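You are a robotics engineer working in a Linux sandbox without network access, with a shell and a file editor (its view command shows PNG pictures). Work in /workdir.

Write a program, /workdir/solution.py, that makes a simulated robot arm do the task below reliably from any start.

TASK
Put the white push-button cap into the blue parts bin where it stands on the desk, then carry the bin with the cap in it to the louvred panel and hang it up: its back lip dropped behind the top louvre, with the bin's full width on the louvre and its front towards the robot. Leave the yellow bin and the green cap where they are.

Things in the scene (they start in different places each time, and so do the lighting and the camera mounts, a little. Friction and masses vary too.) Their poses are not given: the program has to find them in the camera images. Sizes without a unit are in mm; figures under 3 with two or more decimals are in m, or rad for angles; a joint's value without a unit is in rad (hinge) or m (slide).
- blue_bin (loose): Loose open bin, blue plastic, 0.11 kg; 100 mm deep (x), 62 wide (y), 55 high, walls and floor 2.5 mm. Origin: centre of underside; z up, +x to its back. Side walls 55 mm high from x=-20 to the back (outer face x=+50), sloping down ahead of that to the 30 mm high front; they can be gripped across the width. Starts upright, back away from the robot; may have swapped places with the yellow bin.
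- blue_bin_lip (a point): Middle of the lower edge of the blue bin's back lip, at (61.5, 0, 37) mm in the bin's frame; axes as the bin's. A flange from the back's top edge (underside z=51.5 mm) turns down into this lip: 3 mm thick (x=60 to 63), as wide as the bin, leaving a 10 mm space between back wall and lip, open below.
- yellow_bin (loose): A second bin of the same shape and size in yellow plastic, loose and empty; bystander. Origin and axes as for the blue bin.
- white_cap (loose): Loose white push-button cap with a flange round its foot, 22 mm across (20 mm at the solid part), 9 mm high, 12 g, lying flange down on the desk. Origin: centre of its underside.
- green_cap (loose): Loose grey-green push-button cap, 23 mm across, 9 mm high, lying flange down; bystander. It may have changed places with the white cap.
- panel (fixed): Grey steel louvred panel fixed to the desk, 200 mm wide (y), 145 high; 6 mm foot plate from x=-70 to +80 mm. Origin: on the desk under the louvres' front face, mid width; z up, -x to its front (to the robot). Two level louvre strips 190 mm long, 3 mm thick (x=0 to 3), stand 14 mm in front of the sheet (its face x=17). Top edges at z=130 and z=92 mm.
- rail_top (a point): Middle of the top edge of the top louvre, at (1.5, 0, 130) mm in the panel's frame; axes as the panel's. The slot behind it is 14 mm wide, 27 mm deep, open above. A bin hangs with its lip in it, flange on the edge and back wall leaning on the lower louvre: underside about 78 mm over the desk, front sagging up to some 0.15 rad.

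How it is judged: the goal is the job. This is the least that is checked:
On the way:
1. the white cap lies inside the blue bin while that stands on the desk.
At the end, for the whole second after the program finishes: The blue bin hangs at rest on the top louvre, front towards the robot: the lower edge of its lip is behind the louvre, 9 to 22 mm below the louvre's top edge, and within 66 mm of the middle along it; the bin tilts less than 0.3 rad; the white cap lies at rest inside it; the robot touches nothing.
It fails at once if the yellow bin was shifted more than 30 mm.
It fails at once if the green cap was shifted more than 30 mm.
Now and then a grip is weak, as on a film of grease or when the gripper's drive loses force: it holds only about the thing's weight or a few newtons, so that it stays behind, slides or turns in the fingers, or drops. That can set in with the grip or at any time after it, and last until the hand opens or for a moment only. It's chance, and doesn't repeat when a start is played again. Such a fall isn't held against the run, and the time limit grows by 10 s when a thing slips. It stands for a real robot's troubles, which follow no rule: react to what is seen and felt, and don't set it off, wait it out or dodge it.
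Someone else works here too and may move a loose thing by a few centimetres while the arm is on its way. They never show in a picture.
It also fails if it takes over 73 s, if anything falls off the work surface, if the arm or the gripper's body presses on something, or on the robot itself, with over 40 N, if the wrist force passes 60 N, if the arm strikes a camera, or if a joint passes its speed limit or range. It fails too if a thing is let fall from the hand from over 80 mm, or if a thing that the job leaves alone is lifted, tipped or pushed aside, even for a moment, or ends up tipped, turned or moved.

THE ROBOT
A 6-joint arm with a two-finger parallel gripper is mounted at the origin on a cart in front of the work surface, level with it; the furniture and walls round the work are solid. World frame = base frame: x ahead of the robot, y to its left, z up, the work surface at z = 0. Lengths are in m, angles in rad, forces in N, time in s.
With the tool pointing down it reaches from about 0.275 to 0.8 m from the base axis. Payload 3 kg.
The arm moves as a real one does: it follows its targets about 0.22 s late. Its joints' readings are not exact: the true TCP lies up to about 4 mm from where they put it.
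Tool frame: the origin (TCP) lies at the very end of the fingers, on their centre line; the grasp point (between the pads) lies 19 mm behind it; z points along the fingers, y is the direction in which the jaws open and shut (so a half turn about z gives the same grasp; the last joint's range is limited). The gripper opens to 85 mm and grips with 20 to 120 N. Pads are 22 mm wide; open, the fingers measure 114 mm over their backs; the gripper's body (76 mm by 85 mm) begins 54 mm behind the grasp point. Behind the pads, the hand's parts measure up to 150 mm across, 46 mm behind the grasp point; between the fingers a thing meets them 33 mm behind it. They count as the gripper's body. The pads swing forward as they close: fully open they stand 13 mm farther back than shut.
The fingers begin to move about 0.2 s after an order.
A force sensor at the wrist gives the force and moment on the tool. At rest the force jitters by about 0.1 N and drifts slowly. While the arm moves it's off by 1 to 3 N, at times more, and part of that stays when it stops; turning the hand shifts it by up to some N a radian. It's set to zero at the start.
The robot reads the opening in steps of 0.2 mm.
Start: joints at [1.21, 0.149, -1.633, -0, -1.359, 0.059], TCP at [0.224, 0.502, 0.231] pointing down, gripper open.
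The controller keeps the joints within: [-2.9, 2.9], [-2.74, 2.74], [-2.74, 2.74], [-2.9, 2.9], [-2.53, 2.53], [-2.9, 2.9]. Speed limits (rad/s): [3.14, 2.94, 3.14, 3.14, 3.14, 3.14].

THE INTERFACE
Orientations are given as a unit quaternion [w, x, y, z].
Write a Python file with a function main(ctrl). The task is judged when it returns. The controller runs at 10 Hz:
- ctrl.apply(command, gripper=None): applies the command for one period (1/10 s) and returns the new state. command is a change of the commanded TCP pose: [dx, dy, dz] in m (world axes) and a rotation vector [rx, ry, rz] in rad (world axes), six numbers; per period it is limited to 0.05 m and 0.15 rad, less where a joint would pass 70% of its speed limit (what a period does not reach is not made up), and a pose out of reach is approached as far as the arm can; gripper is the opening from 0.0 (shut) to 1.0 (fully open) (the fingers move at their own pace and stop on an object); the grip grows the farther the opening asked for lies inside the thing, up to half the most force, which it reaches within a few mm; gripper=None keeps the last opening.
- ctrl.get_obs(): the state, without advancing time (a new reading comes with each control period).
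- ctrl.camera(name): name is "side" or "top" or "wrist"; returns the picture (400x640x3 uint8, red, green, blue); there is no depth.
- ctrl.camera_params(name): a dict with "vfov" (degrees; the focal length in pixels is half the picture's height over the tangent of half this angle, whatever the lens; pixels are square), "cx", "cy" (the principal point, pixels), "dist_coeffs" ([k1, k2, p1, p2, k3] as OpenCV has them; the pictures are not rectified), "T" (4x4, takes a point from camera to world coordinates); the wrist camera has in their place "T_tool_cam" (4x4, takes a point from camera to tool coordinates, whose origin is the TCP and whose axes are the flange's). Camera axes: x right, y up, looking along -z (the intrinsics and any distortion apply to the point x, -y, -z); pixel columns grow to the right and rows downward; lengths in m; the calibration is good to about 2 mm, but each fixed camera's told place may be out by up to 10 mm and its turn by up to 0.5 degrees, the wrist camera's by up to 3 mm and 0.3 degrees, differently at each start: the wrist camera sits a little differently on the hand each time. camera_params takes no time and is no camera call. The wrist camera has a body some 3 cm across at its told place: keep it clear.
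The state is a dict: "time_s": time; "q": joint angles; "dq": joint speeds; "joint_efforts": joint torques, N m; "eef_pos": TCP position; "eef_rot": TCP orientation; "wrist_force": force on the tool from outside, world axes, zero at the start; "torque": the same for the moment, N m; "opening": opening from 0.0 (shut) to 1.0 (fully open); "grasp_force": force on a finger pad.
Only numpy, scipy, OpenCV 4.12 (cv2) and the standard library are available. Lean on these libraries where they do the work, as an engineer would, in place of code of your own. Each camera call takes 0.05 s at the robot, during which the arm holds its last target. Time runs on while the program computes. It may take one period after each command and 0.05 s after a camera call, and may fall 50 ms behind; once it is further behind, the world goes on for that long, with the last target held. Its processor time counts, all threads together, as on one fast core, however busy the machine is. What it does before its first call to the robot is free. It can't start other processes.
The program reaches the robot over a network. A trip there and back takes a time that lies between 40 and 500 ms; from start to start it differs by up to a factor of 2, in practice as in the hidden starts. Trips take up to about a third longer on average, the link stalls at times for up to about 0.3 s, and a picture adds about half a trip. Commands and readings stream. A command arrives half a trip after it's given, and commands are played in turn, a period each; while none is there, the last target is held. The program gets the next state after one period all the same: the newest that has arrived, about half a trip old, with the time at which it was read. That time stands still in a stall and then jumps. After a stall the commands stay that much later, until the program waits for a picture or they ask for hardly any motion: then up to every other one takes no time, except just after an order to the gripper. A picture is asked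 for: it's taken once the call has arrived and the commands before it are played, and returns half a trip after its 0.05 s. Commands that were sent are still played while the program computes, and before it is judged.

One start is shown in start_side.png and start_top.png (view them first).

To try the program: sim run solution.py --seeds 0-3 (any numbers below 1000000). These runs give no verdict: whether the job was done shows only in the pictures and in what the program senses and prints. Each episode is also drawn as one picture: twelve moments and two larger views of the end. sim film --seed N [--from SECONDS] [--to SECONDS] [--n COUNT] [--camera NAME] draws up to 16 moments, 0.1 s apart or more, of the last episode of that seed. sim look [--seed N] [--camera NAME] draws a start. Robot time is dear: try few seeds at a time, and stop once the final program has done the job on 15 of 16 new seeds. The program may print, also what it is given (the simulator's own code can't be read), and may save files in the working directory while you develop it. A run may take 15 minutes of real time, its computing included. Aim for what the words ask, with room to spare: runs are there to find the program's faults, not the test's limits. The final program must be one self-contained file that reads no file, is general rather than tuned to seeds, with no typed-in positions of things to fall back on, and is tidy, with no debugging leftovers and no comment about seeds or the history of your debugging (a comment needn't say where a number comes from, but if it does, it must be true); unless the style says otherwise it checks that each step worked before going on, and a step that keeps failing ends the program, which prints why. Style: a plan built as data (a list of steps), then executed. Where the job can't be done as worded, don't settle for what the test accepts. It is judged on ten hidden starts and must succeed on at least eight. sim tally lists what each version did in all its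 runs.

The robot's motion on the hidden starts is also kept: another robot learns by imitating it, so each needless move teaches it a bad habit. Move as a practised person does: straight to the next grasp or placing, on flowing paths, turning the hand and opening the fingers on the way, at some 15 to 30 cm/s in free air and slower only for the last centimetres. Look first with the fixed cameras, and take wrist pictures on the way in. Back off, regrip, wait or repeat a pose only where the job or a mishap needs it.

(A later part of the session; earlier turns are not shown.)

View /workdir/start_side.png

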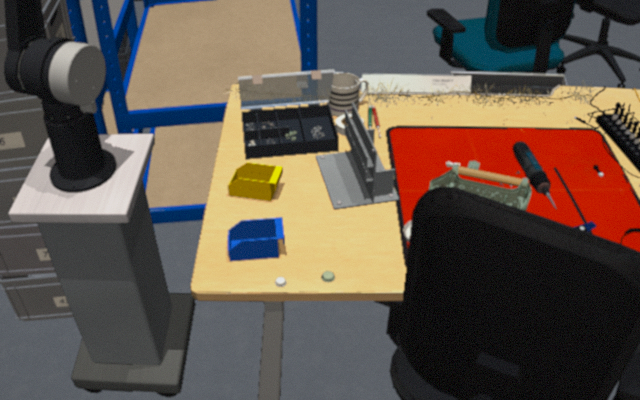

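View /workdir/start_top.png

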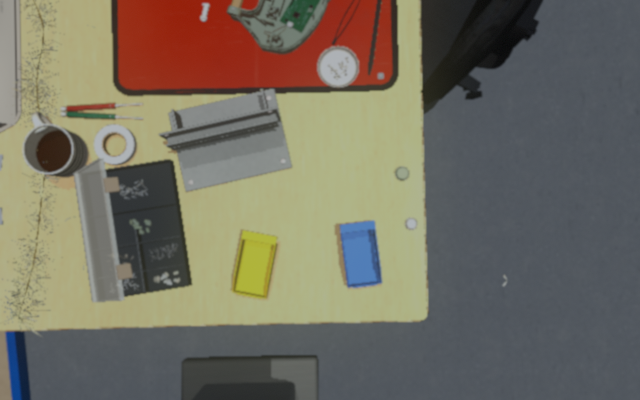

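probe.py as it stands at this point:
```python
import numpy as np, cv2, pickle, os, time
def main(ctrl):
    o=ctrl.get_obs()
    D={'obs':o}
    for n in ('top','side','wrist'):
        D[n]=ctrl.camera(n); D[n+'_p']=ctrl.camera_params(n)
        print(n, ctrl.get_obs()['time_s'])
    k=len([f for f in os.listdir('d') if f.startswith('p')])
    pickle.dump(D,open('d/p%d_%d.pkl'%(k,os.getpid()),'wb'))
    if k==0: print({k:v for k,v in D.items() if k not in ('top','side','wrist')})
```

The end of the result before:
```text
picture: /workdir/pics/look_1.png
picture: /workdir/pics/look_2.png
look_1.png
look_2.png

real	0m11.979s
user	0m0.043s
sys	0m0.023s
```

```bash
cd /workdir; time sim run probe.py --seeds 1-11 | grep -v peaks | tr '\n' ' ' ; ls -tr d pics; cat > mont.py <<'E'
import pickle,glob,cv2,numpy as np,os
fs=sorted(glob.glob('d/p*.pkl'),key=os.path.getmtime)
Ds=[pickle.load(open(f,'rb')) for f in fs]
for n in ('top','side','wrist'):
    im=[d[n][:,:,::-1] for d in Ds]
    cv2.imwrite('m_%s.png'%n,np.vstack([np.hstack(im[i:i+3]) for i in range(0,12,3)]))
for d in Ds: print([ (round(d[n+'_p']['vfov'],1), d[n+'_p'].get('T',d[n+'_p'].get('T_tool_cam'))[:3,3].round(3)) for n in ('top','side','wrist')], d['obs']['eef_pos'].round(3))
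E
python3 mont.py
```

```text
seed 1: ran (2.04 s, 0.05 s of it while the program computed)   printed:     top 0.2083     side 0.425     wrist 0.6833 seed 2: ran (2.18 s, 0.05 s of it while the program computed)   printed:     top 0.3     side 0.55     wrist 0.8 seed 3: ran (2.18 s)   printed:     top 0.2083     side 0.5167     wrist 0.8 seed 4: ran (1.9 s)   printed:     top 0.1583     side 0.3333     wrist 0.55 seed 5: ran (2.06 s)   printed:     top 0.1167     side 0.5     wrist 0.7083 seed 6: ran (1.91 s)   printed:     top 0.15     side 0.3833     wrist 0.5667 seed 7: ran (2.2 s)   printed:     top 0.2     side 0.525     wrist 0.825 seed 8: ran (2.02 s)   printed:     top 0.1917     side 0.4167     wrist 0.6583 seed 9: ran (1.92 s)   printed:     top 0.15     side 0.35     wrist 0.5667 seed 10: ran (1.99 s)   printed:     top 0.175     side 0.3917     wrist 0.6333 seed 11: ran (1.86 s)   printed:     top 0.15     side 0.3333     wrist 0.5083 11 run pics:
look_1.png
look_2.png

d:
p0_926.pkl
p1_992.pkl
p2_995.pkl
p3_990.pkl
p4_998.pkl
p5_1025.pkl
p6_1028.pkl
p7_1036.pkl
p8_1039.pkl
p9_1057.pkl
p10_1060.pkl
p11_1068.pkl
[(29.1, array([ 0.49 , -0.184,  1.416])), (34.4, array([ 0.57 , -1.221,  0.93 ])), (71.7, array([ 0.08 , -0.022, -0.143]))] [0.224 0.502 0.231]
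[(29.1, array([ 0.484, -0.193,  1.408])), (34.4, array([ 0.588, -1.217,  0.953])), (71.7, array([ 0.08 , -0.022, -0.143]))] [0.224 0.502 0.231]
[(29.1, array([ 0.489, -0.203,  1.435])), (34.4, array([ 0.57 , -1.22 ,  0.947])), (71.7, array([ 0.08 , -0.022, -0.143]))] [0.224 0.502 0.231]
[(29.1, array([ 0.474, -0.203,  1.441])), (34.4, array([ 0.594, -1.219,  0.949])), (71.7, array([ 0.08 , -0.022, -0.143]))] [0.224 0.502 0.231]
[(29.1, array([ 0.487, -0.196,  1.403])), (34.4, array([ 0.577, -1.217,  0.954])), (71.7, array([ 0.08 , -0.022, -0.143]))] [0.224 0.502 0.231]
[(29.1, array([ 0.463, -0.196,  1.434])), (34.4, array([ 0.597, -1.227,  0.941])), (71.7, array([ 0.08 , -0.022, -0.143]))] [0.224 0.502 0.231]
[(29.1, array([ 0.469, -0.214,  1.438])), (34.4, array([ 0.571, -1.223,  0.957])), (71.7, array([ 0.08 , -0.022, -0.143]))] [0.224 0.502 0.231]
[(29.1, array([ 0.485, -0.186,  1.406])), (34.4, array([ 0.571, -1.238,  0.926])), (71.7, array([ 0.08 , -0.022, -0.143]))] [0.224 0.502 0.231]
[(29.1, array([ 0.462, -0.192,  1.43 ])), (34.4, array([ 0.598, -1.215,  0.949])), (71.7, array([ 0.08 , -0.022, -0.143]))] [0.224 0.502 0.231]
[(29.1, array([ 0.463, -0.199,  1.434])), (34.4, array([ 0.588, -1.24 ,  0.935])), (71.7, array([ 0.08 , -0.022, -0.143]))] [0.224 0.502 0.231]
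[(29.1, array([ 0.476, -0.202,  1.439])), (34.4, array([ 0.584, -1.198,  0.932])), (71.7, array([ 0.08 , -0.022, -0.143]))] [0.224 0.502 0.231]
[(29.1, array([ 0.462, -0.198,  1.407])), (34.4, array([ 0.577, -1.224,  0.939])), (71.7, array([ 0.08 , -0.022, -0.143]))] [0.224 0.502 0.231]

real	0m39.016s
user	0m0.058s
sys	0m0.033s
```

View /workdir/m_top.png

View /workdir/m_side.png

View /workdir/m_wrist.png

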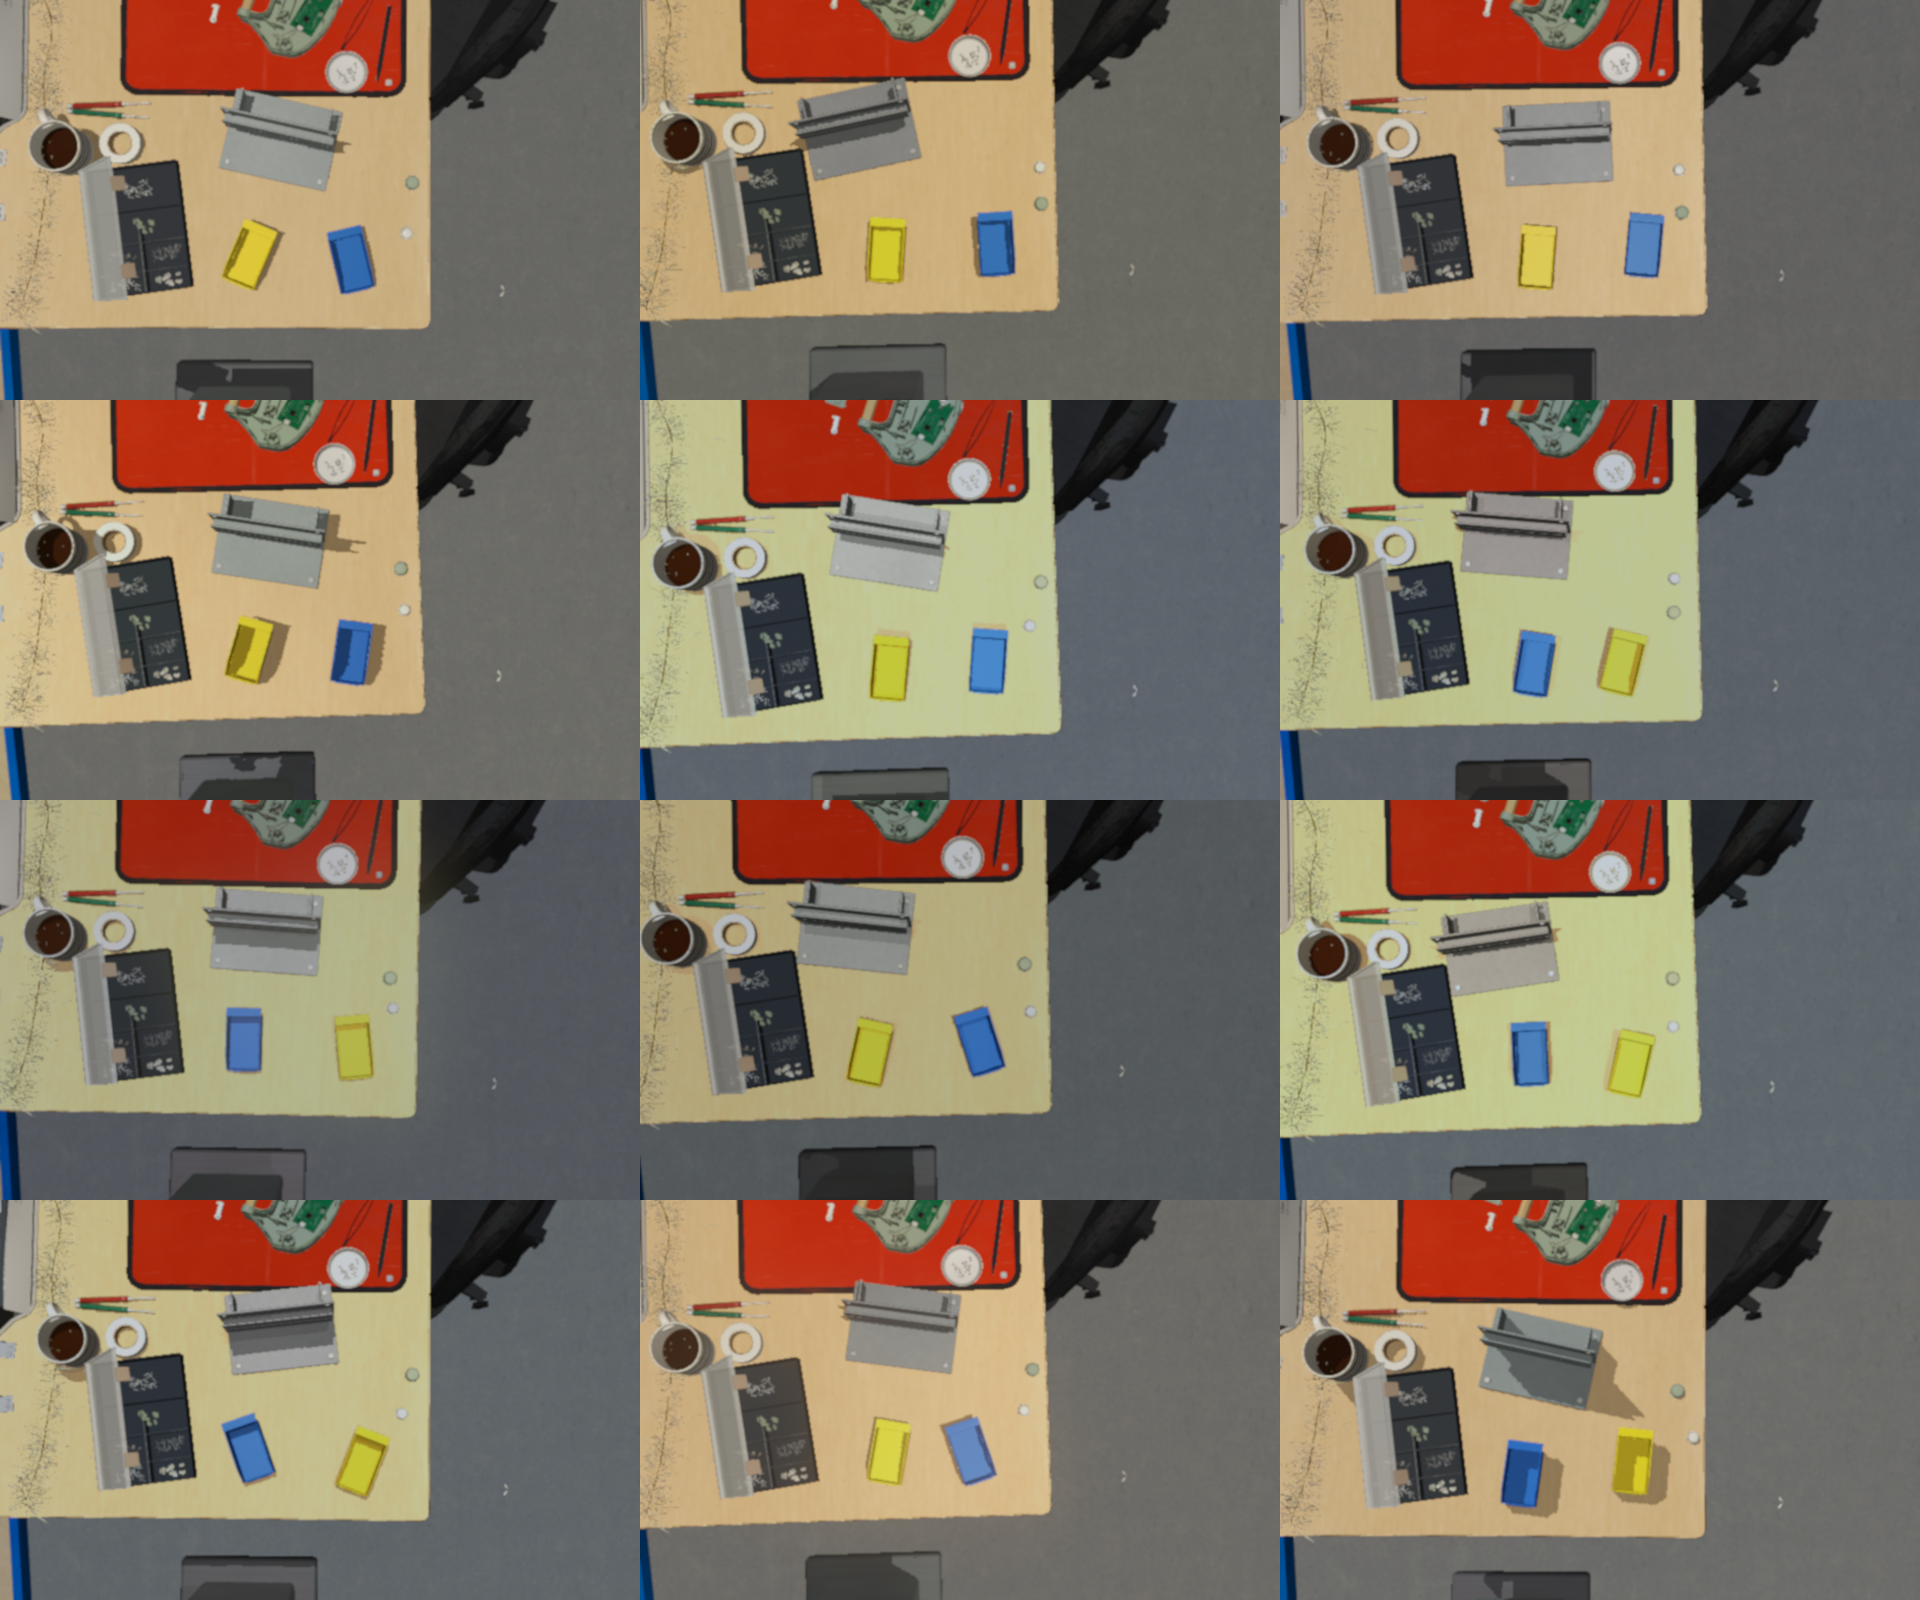

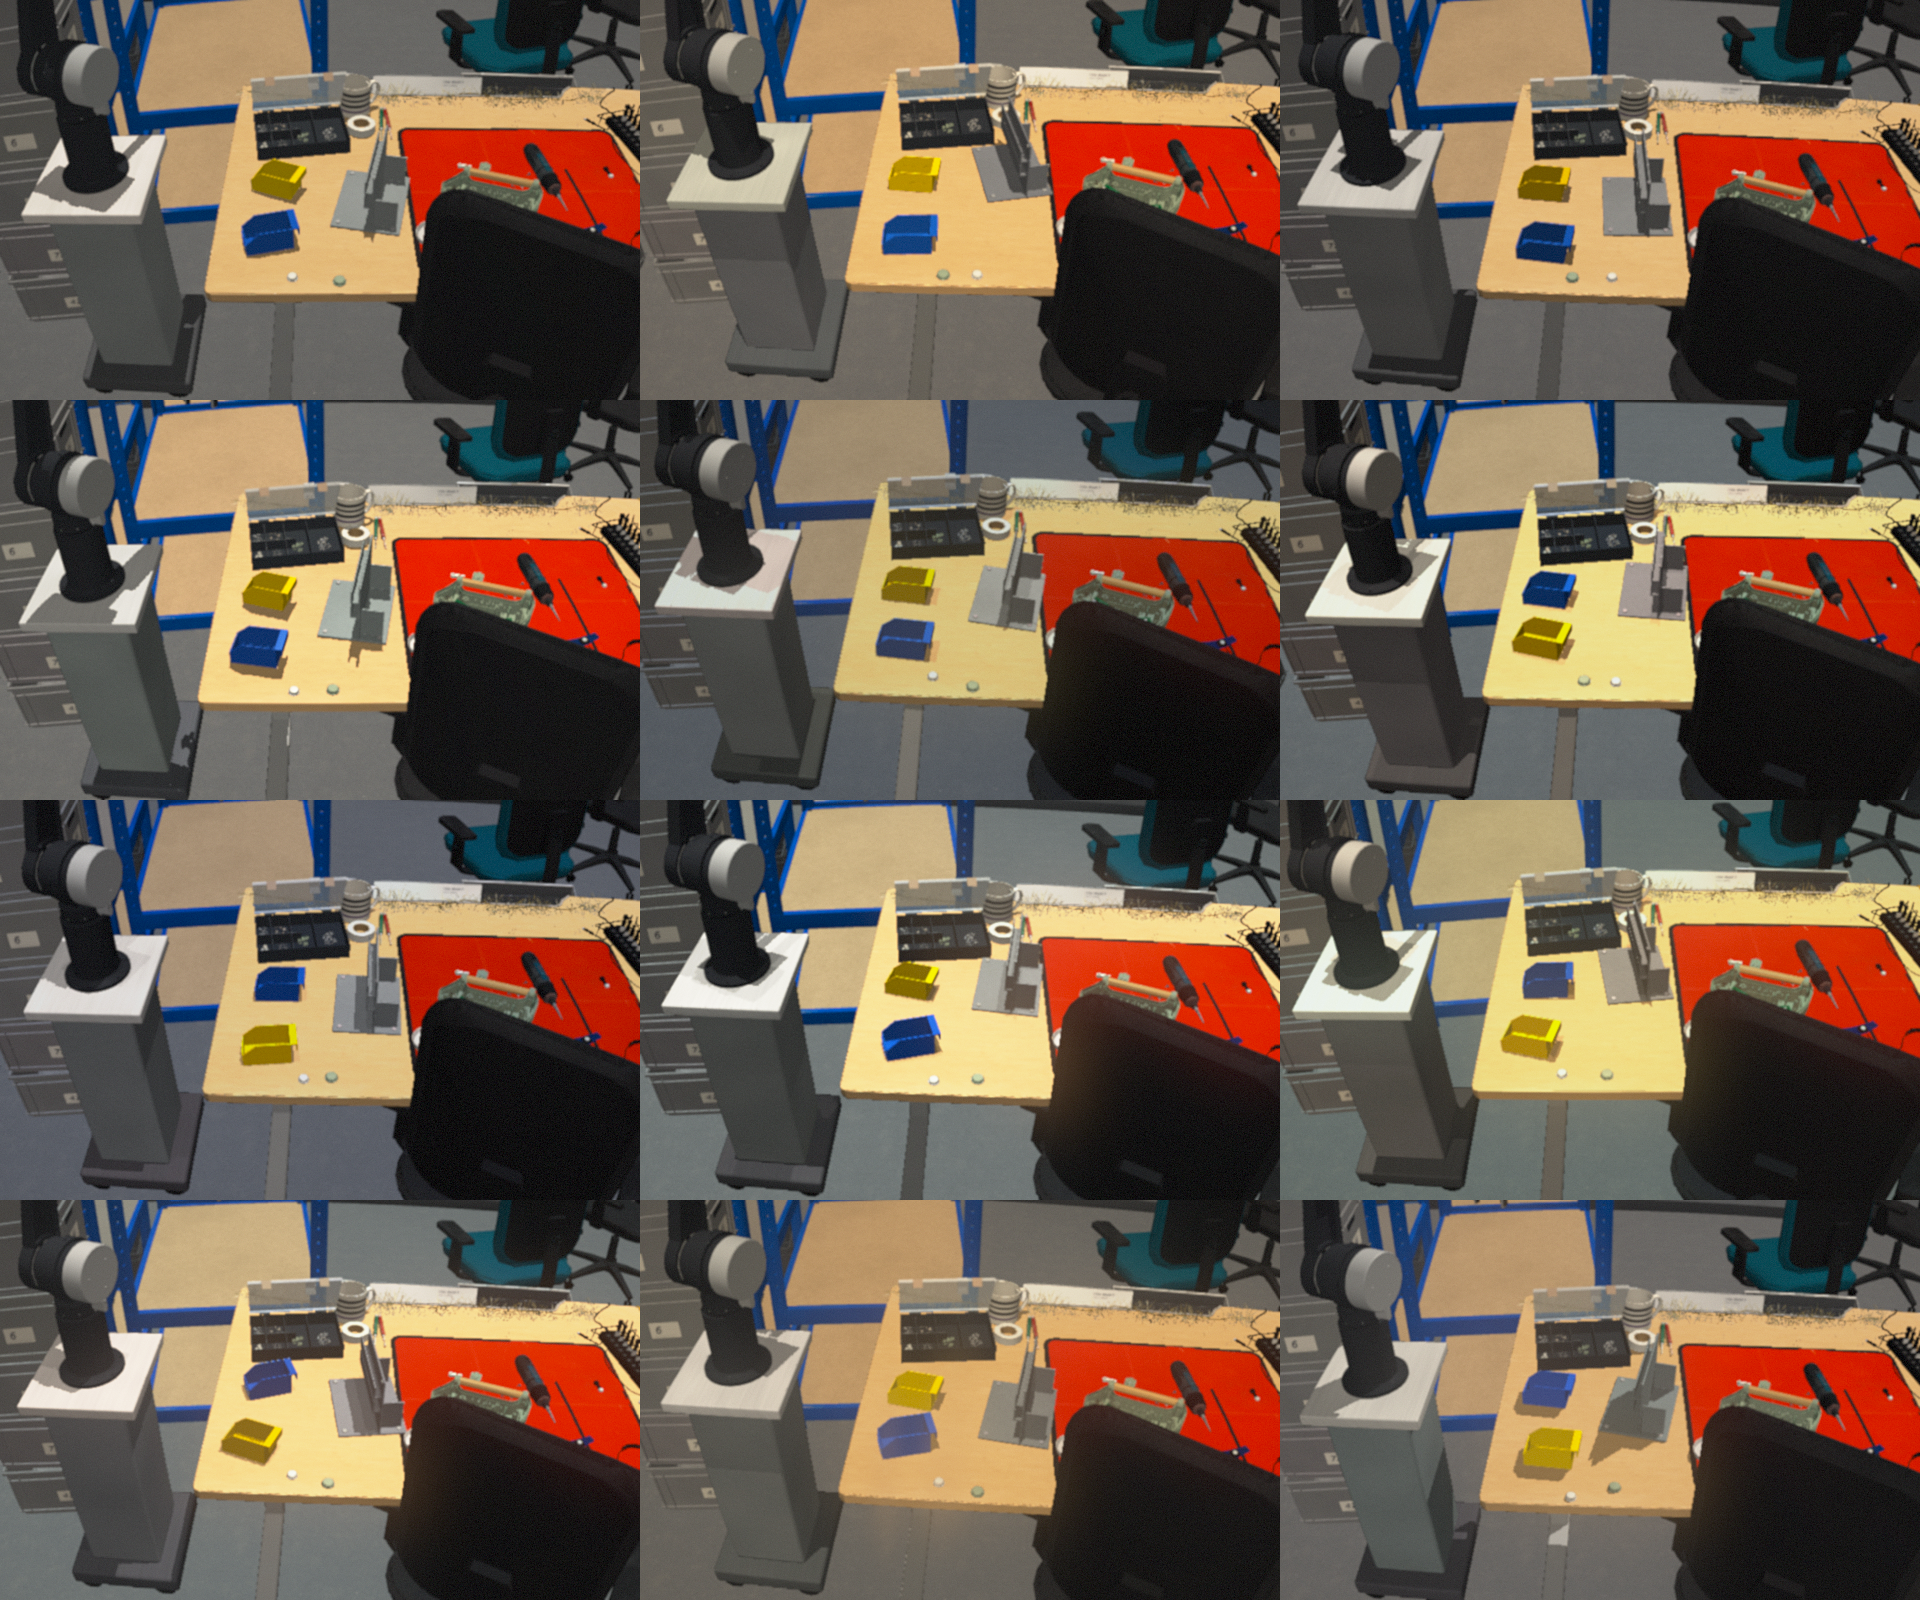

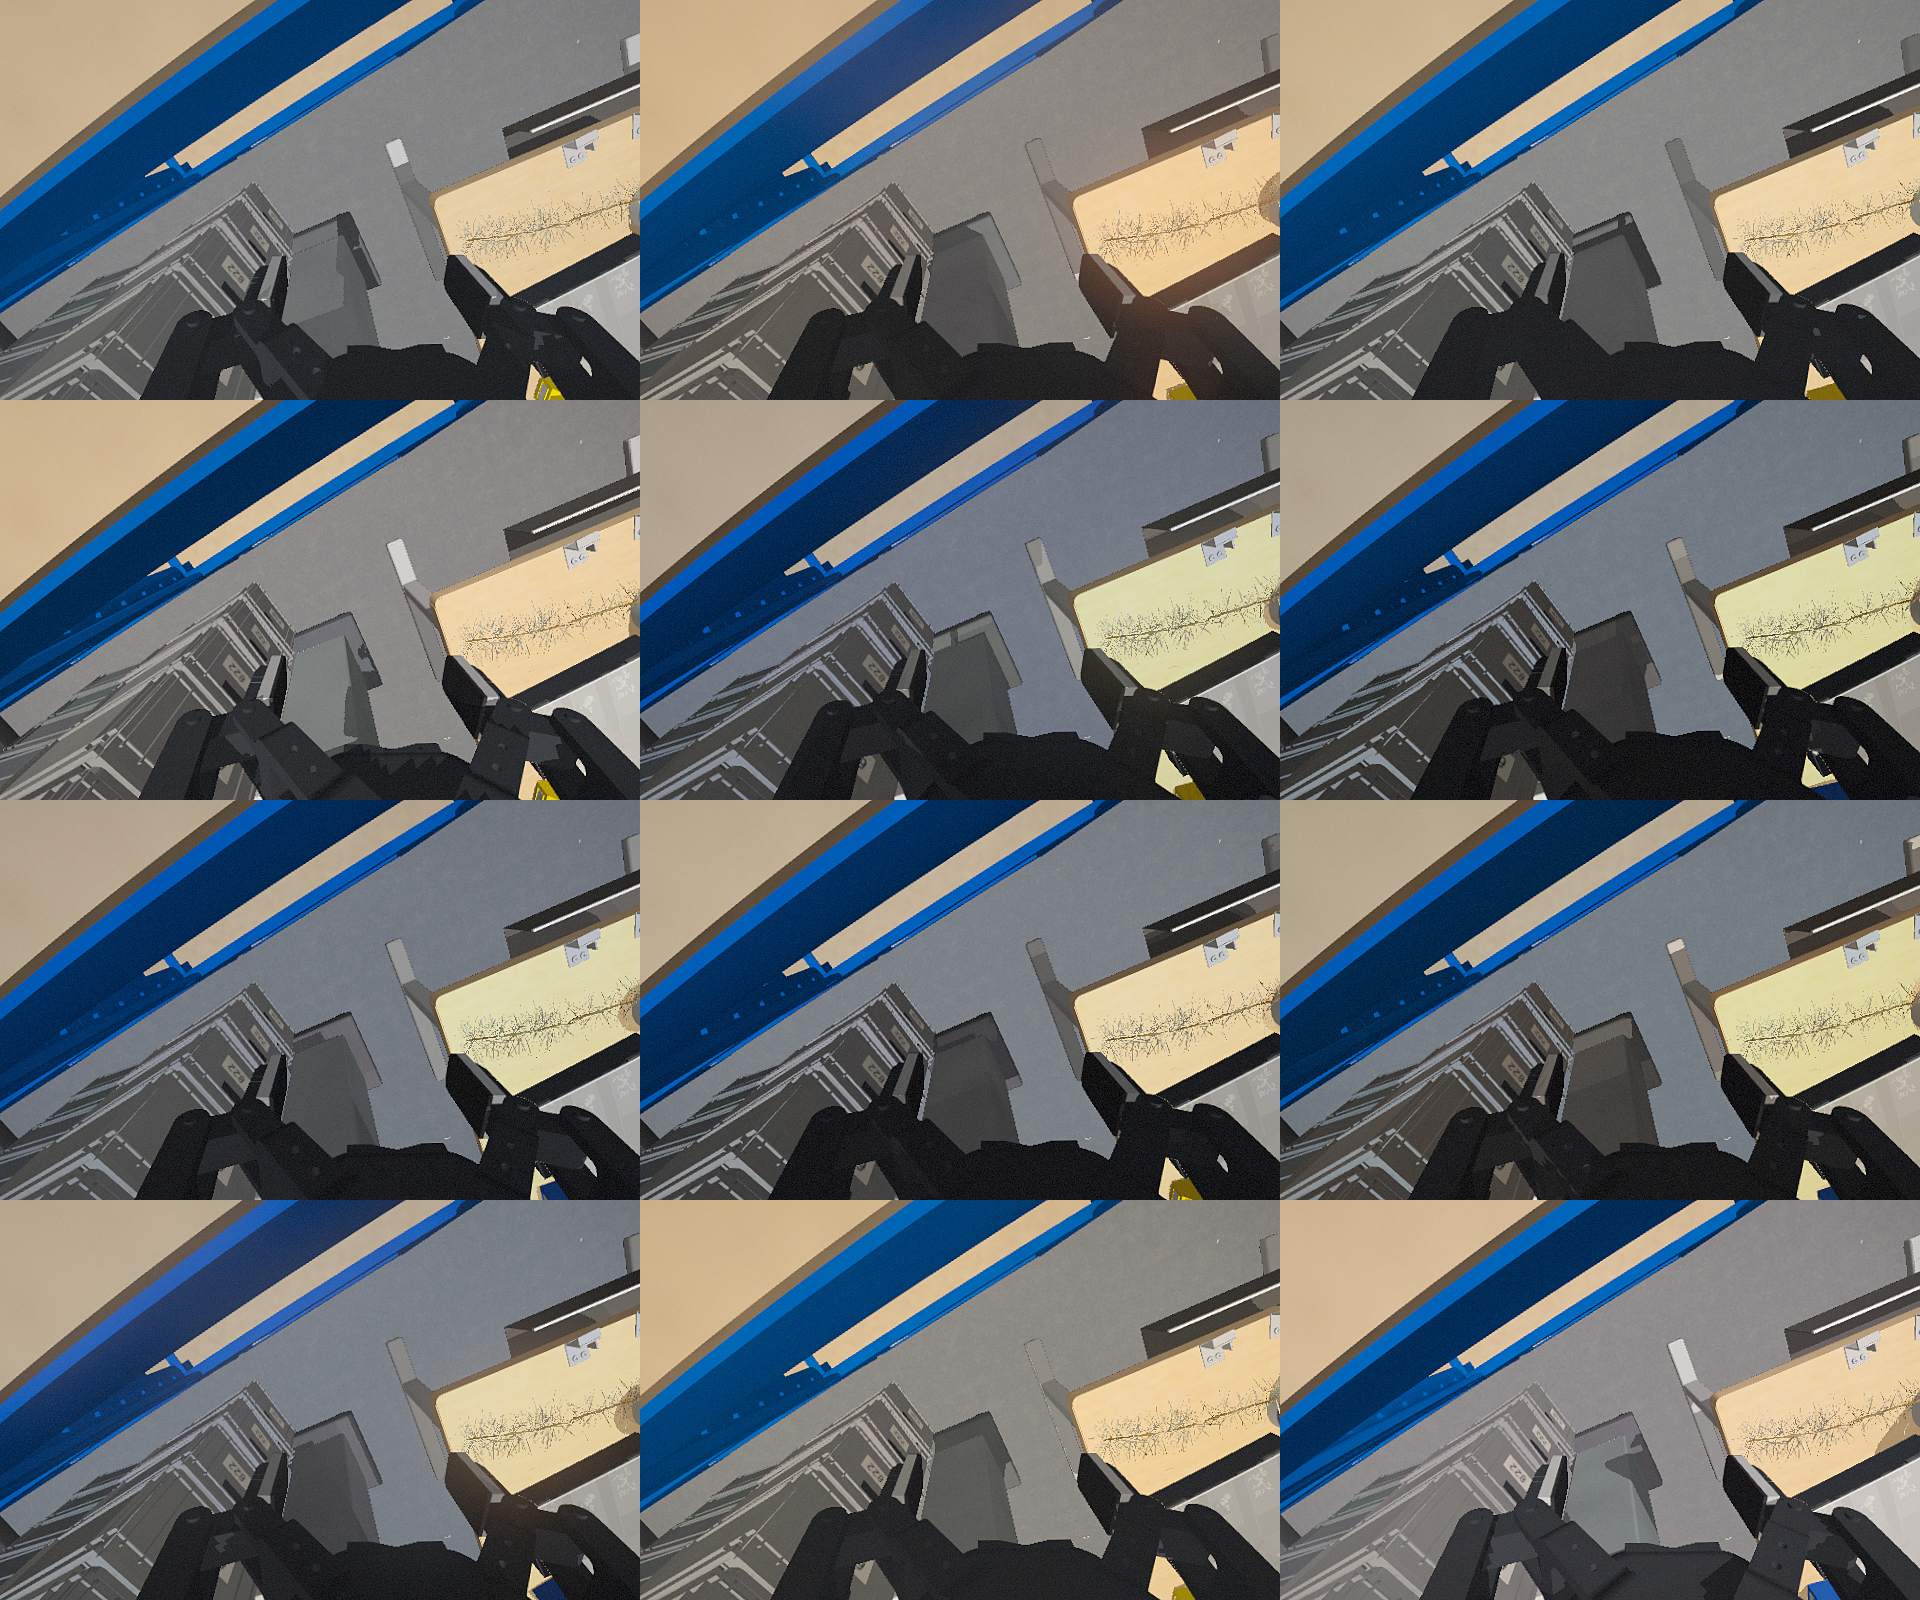

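```bash
cd /workdir; cat > z.py <<'E'
import pickle,glob,cv2,numpy as np,os
fs=sorted(glob.glob('d/p*.pkl'),key=os.path.getmtime)
Ds=[pickle.load(open(f,'rb')) for f in fs]
def proj(p,P):
    T=np.linalg.inv(p['T']); c=(P@T[:3,:3].T+T[:3,3])*[1,-1,-1]
    f=200/np.tan(np.radians(p['vfov'])/2); x=c[...,:2]/c[...,2:]; x=x*(1+p['dist_coeffs'][0]*(x**2).sum(-1,keepdims=True))
    return (x*f+[p['cx'],p['cy']]).astype('f4')
X,Y=np.meshgrid(np.arange(.8,.3,-.0007),np.arange(.25,-.4,-.0007),indexing='ij')
o=[]
for i in (0,4,8,11):
    d=Ds[i]; m=proj(d['top_p'],np.dstack([X,Y,0*X])); o.append(cv2.remap(d['top'][:,:,::-1],m,None,cv2.INTER_CUBIC))
cv2.imwrite('z.png',np.vstack([np.hstack(o[:2]),np.hstack(o[2:])]))
cv2.imwrite('z2.png',np.hstack([cv2.resize(Ds[i]['side'][100:300,280:440,::-1],None,fx=4,fy=4,interpolation=cv2.INTER_CUBIC) for i in (0,1,11)]))
for d in Ds[:3]: print(d['wrist_p'], d['top_p']['cx'])
E
python3 z.py
```

View /workdir/z.png

View /workdir/z2.png

```text
{'vfov': 71.69222869510659, 'cx': 324.3966123317345, 'cy': 199.1035313531762, 'dist_coeffs': array([-0.0401666,  0.       ,  0.       ,  0.       ,  0.       ]), 'T_tool_cam': array([[-7.63384946e-04,  9.48748323e-01,  3.16031702e-01,
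         8.03422823e-02],
       [ 9.99999530e-01,  9.13094536e-04, -3.25639238e-04,
        -2.20022151e-02],
       [-5.97516501e-04,  3.16031305e-01, -9.48748574e-01,
        -1.43184069e-01],
       [ 0.00000000e+00,  0.00000000e+00,  0.00000000e+00,
         1.00000000e+00]])} 317.04689636453827
{'vfov': 71.69222869510659, 'cx': 324.3966123317345, 'cy': 199.1035313531762, 'dist_coeffs': array([-0.0401666,  0.       ,  0.       ,  0.       ,  0.       ]), 'T_tool_cam': array([[-7.63384946e-04,  9.48748323e-01,  3.16031702e-01,
         8.03422305e-02],
       [ 9.99999530e-01,  9.13094536e-04, -3.25639238e-04,
        -2.20005758e-02],
       [-5.97516501e-04,  3.16031305e-01, -9.48748574e-01,
        -1.43185728e-01],
       [ 0.00000000e+00,  0.00000000e+00,  0.00000000e+00,
         1.00000000e+00]])} 317.04689636453827
{'vfov': 71.69222869510659, 'cx': 324.3966123317345, 'cy': 199.1035313531762, 'dist_coeffs': array([-0.0401666,  0.       ,  0.       ,  0.       ,  0.       ]), 'T_tool_cam': array([[-7.63384946e-04,  9.48748323e-01,  3.16031702e-01,
         8.03413292e-02],
       [ 9.99999530e-01,  9.13094536e-04, -3.25639238e-04,
        -2.20004388e-02],
       [-5.97516501e-04,  3.16031305e-01, -9.48748574e-01,
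        -1.43185013e-01],
       [ 0.00000000e+00,  0.00000000e+00,  0.00000000e+00,
         1.00000000e+00]])} 317.04689636453827
```

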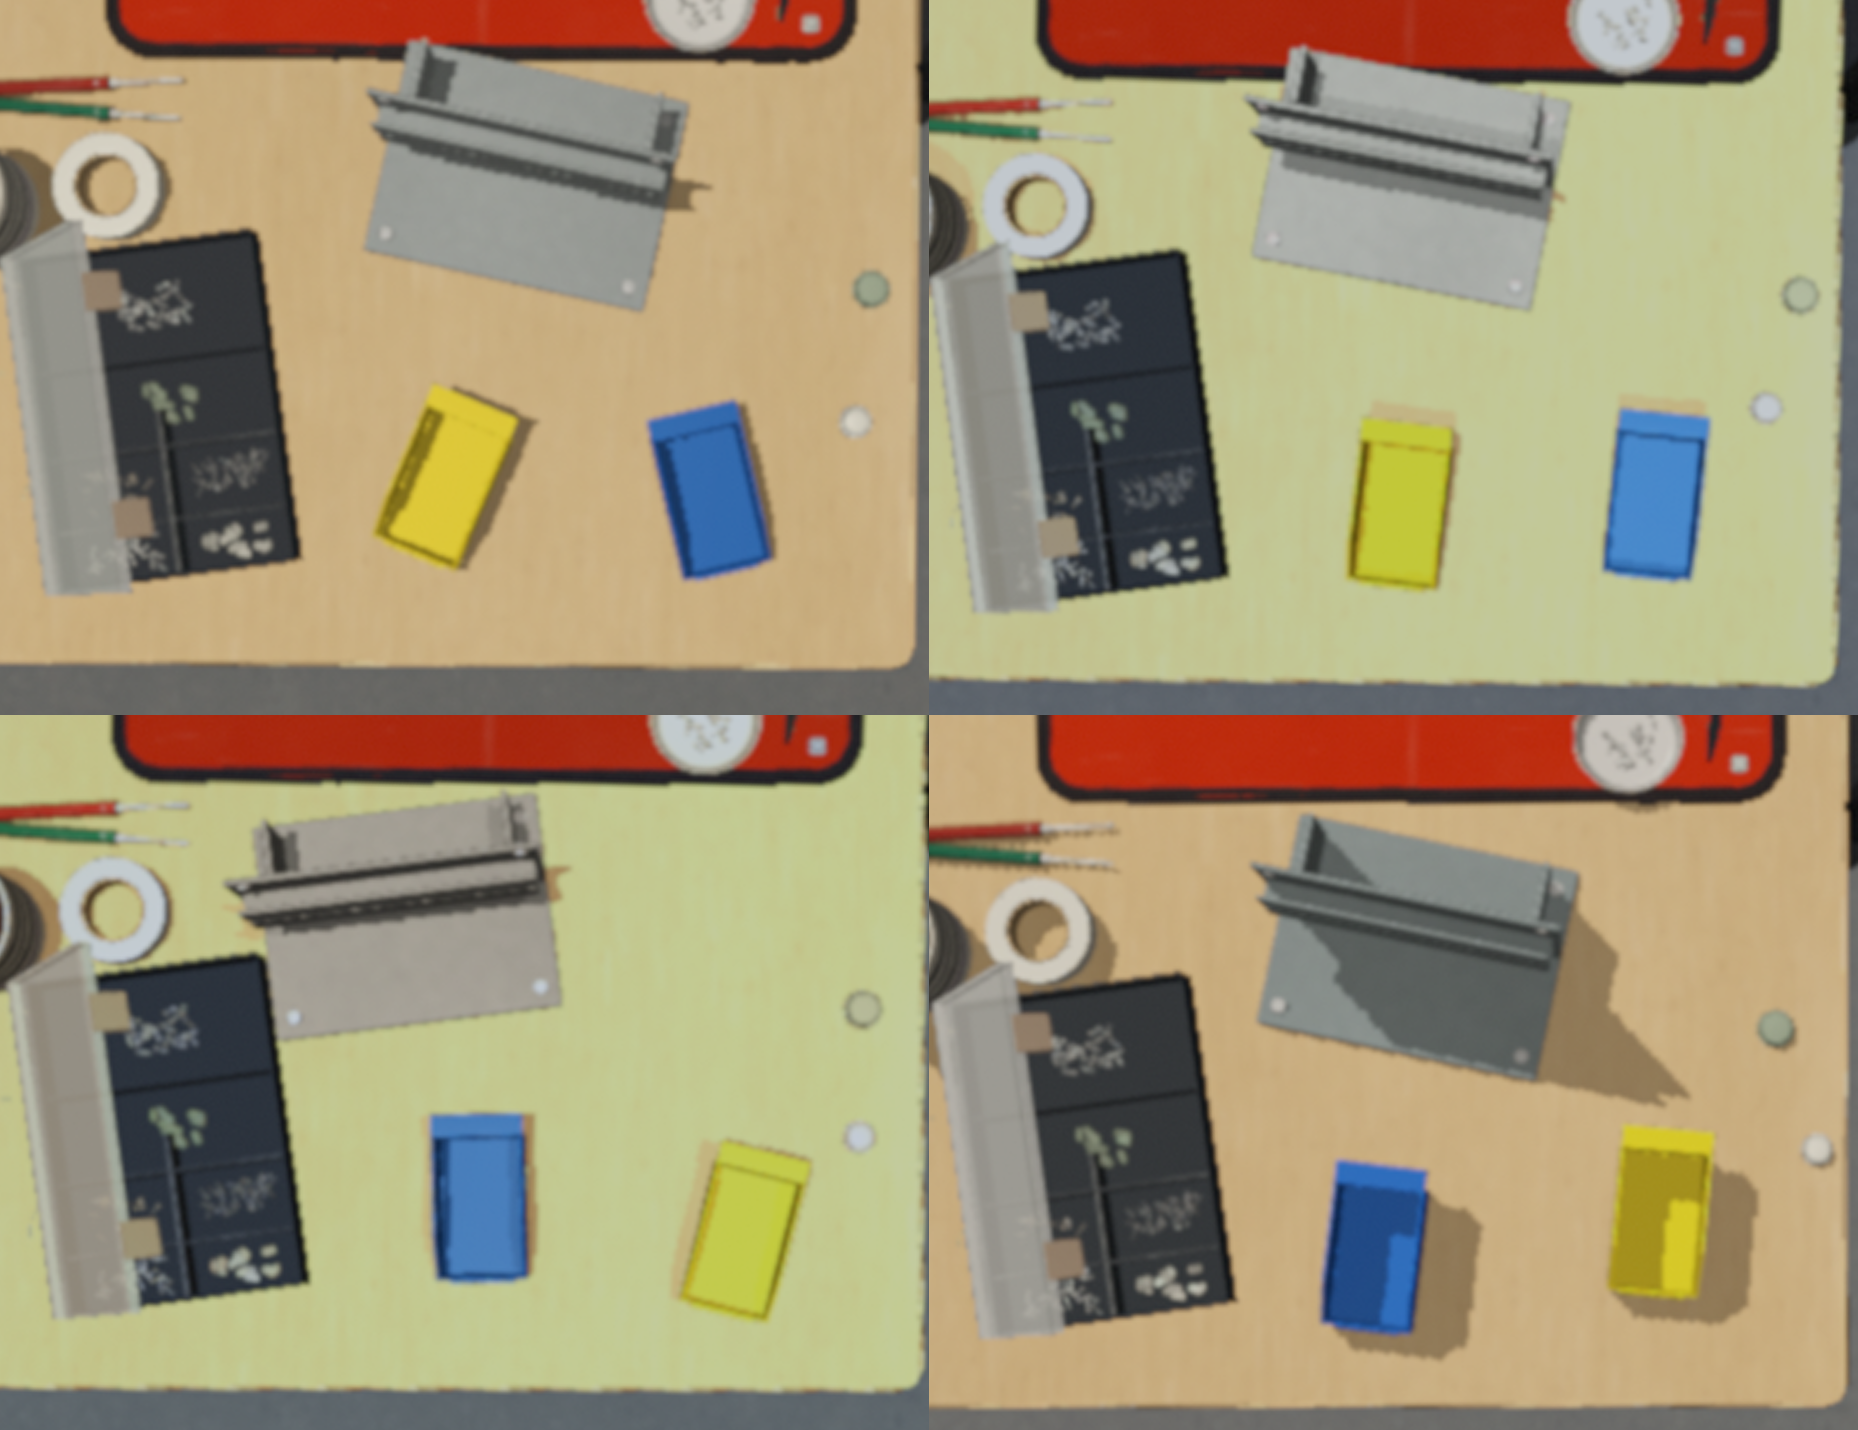

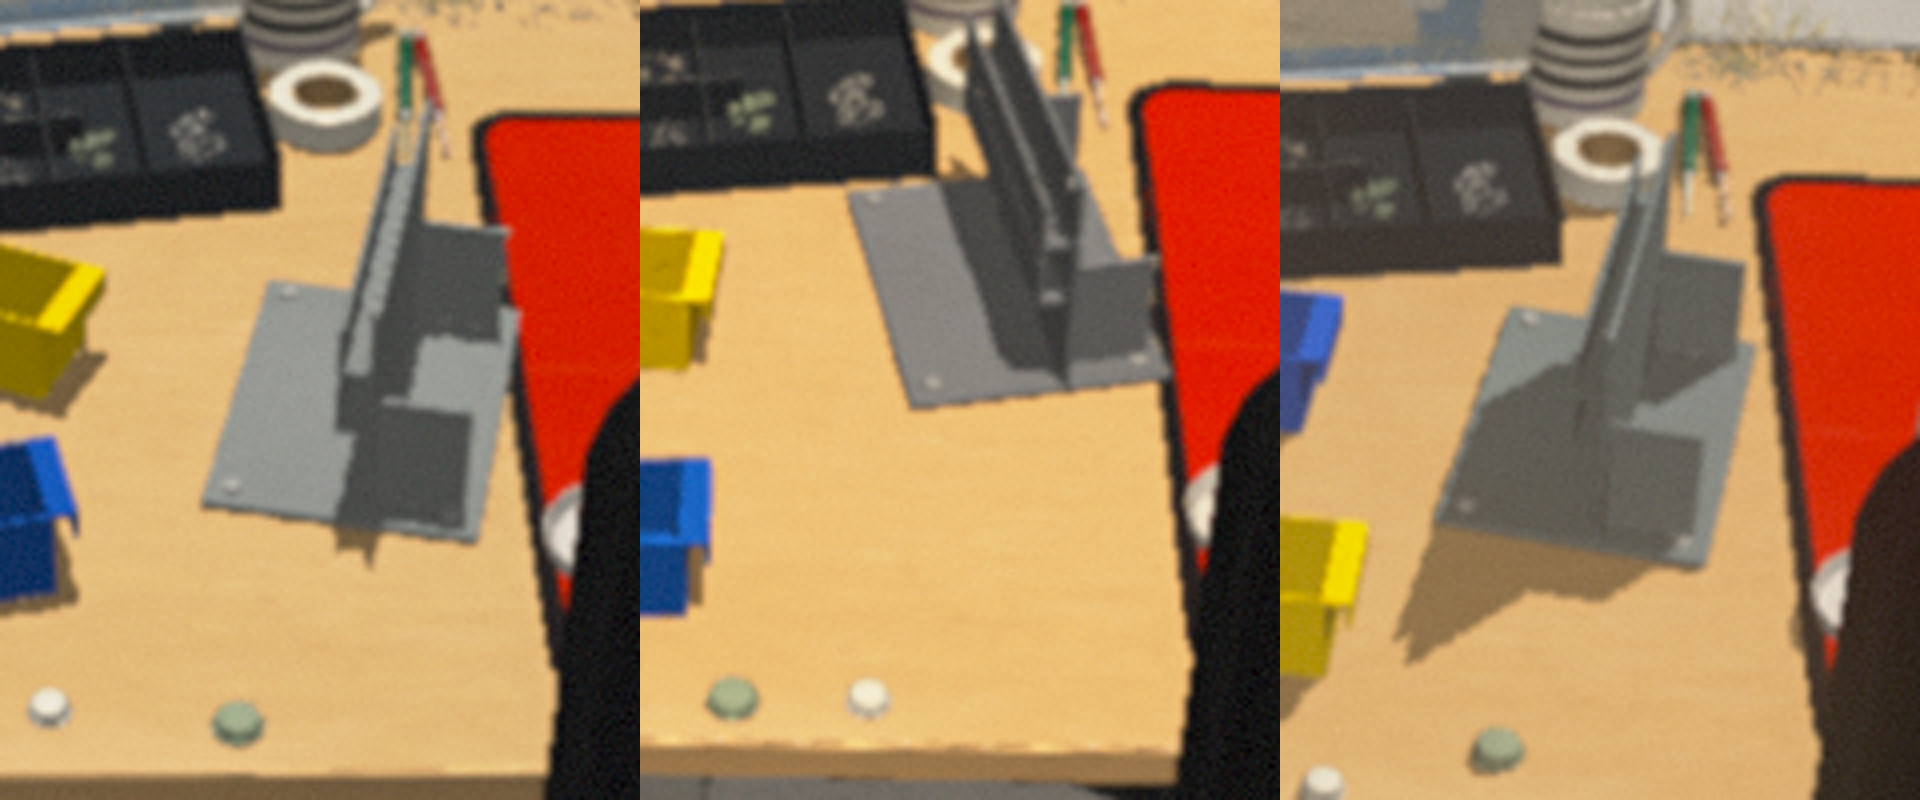

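```bash
cd /workdir; cat > base.py <<'E'
import cv2
import numpy as np
from scipy.spatial.transform import Rotation
cv2.setNumThreads(1)
DT=0.1
def pose(xyz, yaw=0.0, pitch=0.0, roll=0.0):
    T = np.eye(4)
    T[:3, :3] = Rotation.from_euler("ZYX", [yaw, pitch, roll]).as_matrix()
    T[:3, 3] = xyz
    return T
def apply(T, p):
    return np.asarray(p) @ T[:3, :3].T + T[:3, 3]
def yaw_of(T):
    return np.arctan2(T[1, 0], T[0, 0])
def hand_down(xyz,yaw): return pose(xyz,yaw,0,np.pi)
def tool_pose(o):
    T=np.eye(4); T[:3,:3]=Rotation.from_quat(o['eef_rot'],scalar_first=True).as_matrix(); T[:3,3]=o['eef_pos']; return T
class View:
    def __init__(s, image, params, T):
        s.image=image; s.T=T; s.Ti=np.linalg.inv(T)
        s.f=image.shape[0]/2/np.tan(np.radians(params['vfov'])/2)
        s.c=np.array([params['cx'],params['cy']]); s.k=params['dist_coeffs']
    def project(s,P):
        c=apply(s.Ti,P)*[1,-1,-1]
        x=c[...,:2]/np.maximum(c[...,2:],1e-3); r2=(x**2).sum(-1,keepdims=True)
        return x*(1+s.k[0]*r2)*s.f+s.c
    def plan(s,lo,hi,z,step):
        X,Y=np.meshgrid(np.arange(lo[0],hi[0],step),np.arange(lo[1],hi[1],step))
        m=s.project(np.dstack([X,Y,np.full_like(X,z)])).astype('f4')
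        return cv2.remap(s.image,m,None,cv2.INTER_LINEAR).astype('f4')
LO=np.array([0.25,-0.5]);HI=np.array([0.82,0.4]);ST=0.002
def blue(im):
    r,g,b=np.moveaxis(im,-1,0); return (b-r)/(b+r+20)
def coarse(v):
    im=v.plan(LO,HI,0.045,ST); r,g,b=np.moveaxis(im,-1,0)
    out={}
    for n,m in (('blue',blue(im)>.18),('yellow',((np.minimum(r,g)-b)/(np.minimum(r,g)+b+20)>.33))):
        cs,_=cv2.findContours(m.astype('u1'),cv2.RETR_EXTERNAL,cv2.CHAIN_APPROX_NONE)
        best=min((cv2.minAreaRect(c) for c in cs),key=lambda q:abs(max(q[1])*ST-.113)+abs(min(q[1])*ST-.062))
        a=np.radians(best[2])+(np.pi/2 if best[1][0]<best[1][1] else 0); a=(a+np.pi/2)%np.pi-np.pi/2
        out[n]=pose([*(LO+np.array(best[0])*ST),0],a)@pose([-.0065,0,0])
    im=v.plan(LO,HI,0.006,ST); r,g,b=np.moveaxis(im,-1,0)
    warm=(np.minimum(r,g)-b)/(np.minimum(r,g)+b+20)
    grey=((im.max(-1)-im.min(-1))/(im.max(-1)+10)<.18)&(g>55)
    g2=cv2.resize(grey.astype('f4'),None,fx=.5,fy=.5,interpolation=cv2.INTER_AREA)
    best=(-9,)
    u=np.arange(-36,37)*2*ST; X,Y=np.meshgrid(u,u)
    for a in np.arange(-.6,.61,.05):
        x=X*np.cos(a)+Y*np.sin(a); y=-X*np.sin(a)+Y*np.cos(a)
        d=np.maximum(abs(x)-.075,abs(y)-.1)
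        k=(d<0)/(d<0).sum()-((d>0)&(d<.02))/((d>0)&(d<.02)).sum()
        sc=cv2.filter2D(g2,-1,k.astype('f4')); _,mx,_,loc=cv2.minMaxLoc(sc)
        if mx>best[0]: best=(mx,a,loc)
    out['panel']=pose([*(LO+(np.array(best[2])*2+.5)*ST),0],best[1])@pose([-.005,0,0]); out['ps']=best[0]
    desk=((warm>.06)&(warm<.3)).astype('f4')
    u=np.arange(-11,12)*ST; R=np.hypot(*np.meshgrid(u,u))
    disc=(R<.008)/(R<.008).sum(); ring=((R>.015)&(R<.021)); ring=ring/ring.sum()
    sc=(cv2.filter2D(b,-1,disc)/(cv2.filter2D(b,-1,ring)+1)-1)*(cv2.filter2D(desk,-1,ring)>.85)
    _,mx,_,loc=cv2.minMaxLoc(sc); out['cap']=LO+np.array(loc)*ST; out['cs']=mx
    return out
class Arm:
    def __init__(s,ctrl):
        s.ctrl=ctrl; s.obs=ctrl.get_obs(); s.cmd=tool_pose(s.obs); s.log=[]; s.pics=[]
    def step(s,T,grip=None):
        d=np.r_[T[:3,3]-s.cmd[:3,3],Rotation.from_matrix(T[:3,:3]@s.cmd[:3,:3].T).as_rotvec()]
        s.obs=s.ctrl.apply(d,gripper=grip); s.cmd=T; s.log.append((T,grip,s.obs))
    def go(s,T,v=.25,grip=None):
        A=s.cmd; d=T[:3,3]-A[:3,3]; w=Rotation.from_matrix(T[:3,:3]@A[:3,:3].T).as_rotvec()
        n=int(max(np.linalg.norm(d)/v*1.3,np.linalg.norm(w)/.8,.5)/DT)+1
        for i in range(1,n+1):
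            u=i/n; u=u*u*(3-2*u); B=np.eye(4); B[:3,3]=A[:3,3]+u*d; B[:3,:3]=Rotation.from_rotvec(u*w).as_matrix()@A[:3,:3]
            s.step(B,grip)
    def wait(s,n,grip=None):
        for _ in range(n): s.step(s.cmd,grip)
    def pic(s,tag,name='wrist'):
        im=s.ctrl.camera(name); s.obs=s.ctrl.get_obs(); s.pics.append(dict(tag=tag,name=name,im=im,p=s.ctrl.camera_params(name),obs=s.obs,cmd=s.cmd,i=len(s.log))); return im
E
cat > t1.py <<'E'
from base import *
import pickle,glob,os,time
for f in sorted(glob.glob('d/p*.pkl'),key=os.path.getmtime):
    d=pickle.load(open(f,'rb')); t=time.time(); o=coarse(View(d['top'],d['top_p'],d['top_p']['T']))
    print(*[(n,o[n][:2,3].round(3),round(yaw_of(o[n]),2)) for n in ('blue','yellow','panel')],o['cap'].round(3),round(o['ps'],2),round(o['cs'],2),round(time.time()-t,2))
E
python3 t1.py | sed 's/np.float64//g;s/array//g'
```

```text
('blue', ([ 0.451, -0.247]), (0.22)) ('yellow', ([ 0.461, -0.063]), (-0.4)) ('panel', ([ 0.67 , -0.118]), (-0.2)) [ 0.504 -0.348] 0.92 0.43 0.27
('blue', ([ 0.44 , -0.265]), (0.05)) ('yellow', ([ 0.432, -0.07 ]), (-0.07)) ('panel', ([ 0.654, -0.024]), (0.2)) [0.644 0.26 ] 0.9 0.72 0.23
('blue', ([ 0.452, -0.284]), (-0.11)) ('yellow', ([ 0.433, -0.092]), (-0.08)) ('panel', ([ 0.642, -0.131]), (0.05)) [0.664 0.268] 0.94 0.41 0.24
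('blue', ([ 0.446, -0.255]), (-0.17)) ('yellow', ([ 0.456, -0.069]), (-0.3)) ('panel', ([ 0.658, -0.11 ]), (-0.2)) [0.706 0.23 ] 0.93 0.47 0.28
('blue', ([ 0.448, -0.256]), (-0.11)) ('yellow', ([ 0.441, -0.082]), (-0.12)) ('panel', ([ 0.67 , -0.086]), (-0.2)) [ 0.514 -0.336] 0.93 0.32 0.23
('blue', ([ 0.432, -0.084]), (-0.17)) ('yellow', ([ 0.787, -0.148]), (-1.57)) ('panel', ([ 0.67 , -0.055]), (-0.1)) [ 0.59  -0.346] 0.87 0.32 0.29
('blue', ([ 0.458, -0.079]), (0.0)) ('yellow', ([ 0.45, -0.28]), (0.11)) ('panel', ([ 0.662, -0.111]), (-0.05)) [ 0.78 -0.32] 0.91 1.85 0.31
('blue', ([ 0.457, -0.264]), (0.29)) ('yellow', ([ 0.442, -0.067]), (-0.23)) ('panel', ([ 0.666, -0.043]), (-0.1)) [ 0.518 -0.358] 0.86 0.37 0.33
('blue', ([ 0.456, -0.089]), (0.03)) ('yellow', ([ 0.433, -0.267]), (-0.25)) ('panel', ([ 0.654, -0.035]), (0.1)) [0.614 0.304] 0.89 0.38 0.29
('blue', ([ 0.462, -0.06 ]), (0.36)) ('yellow', ([ 0.44, -0.26]), (-0.38)) ('panel', ([ 0.686, -0.111]), (0.1)) [0.68  0.282] 0.88 0.82 0.3
('blue', ([ 0.443, -0.241]), (0.31)) ('yellow', ([ 0.446, -0.09 ]), (-0.2)) ('panel', ([ 0.678, -0.118]), (-0.15)) [0.608 0.292] 0.92 0.35 0.29
('blue', ([ 0.421, -0.065]), (-0.11)) ('yellow', ([ 0.445, -0.26 ]), (-0.09)) ('panel', ([ 0.63, -0.09]), (-0.2)) [0.626 0.288] 0.92 0.43 0.29
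```

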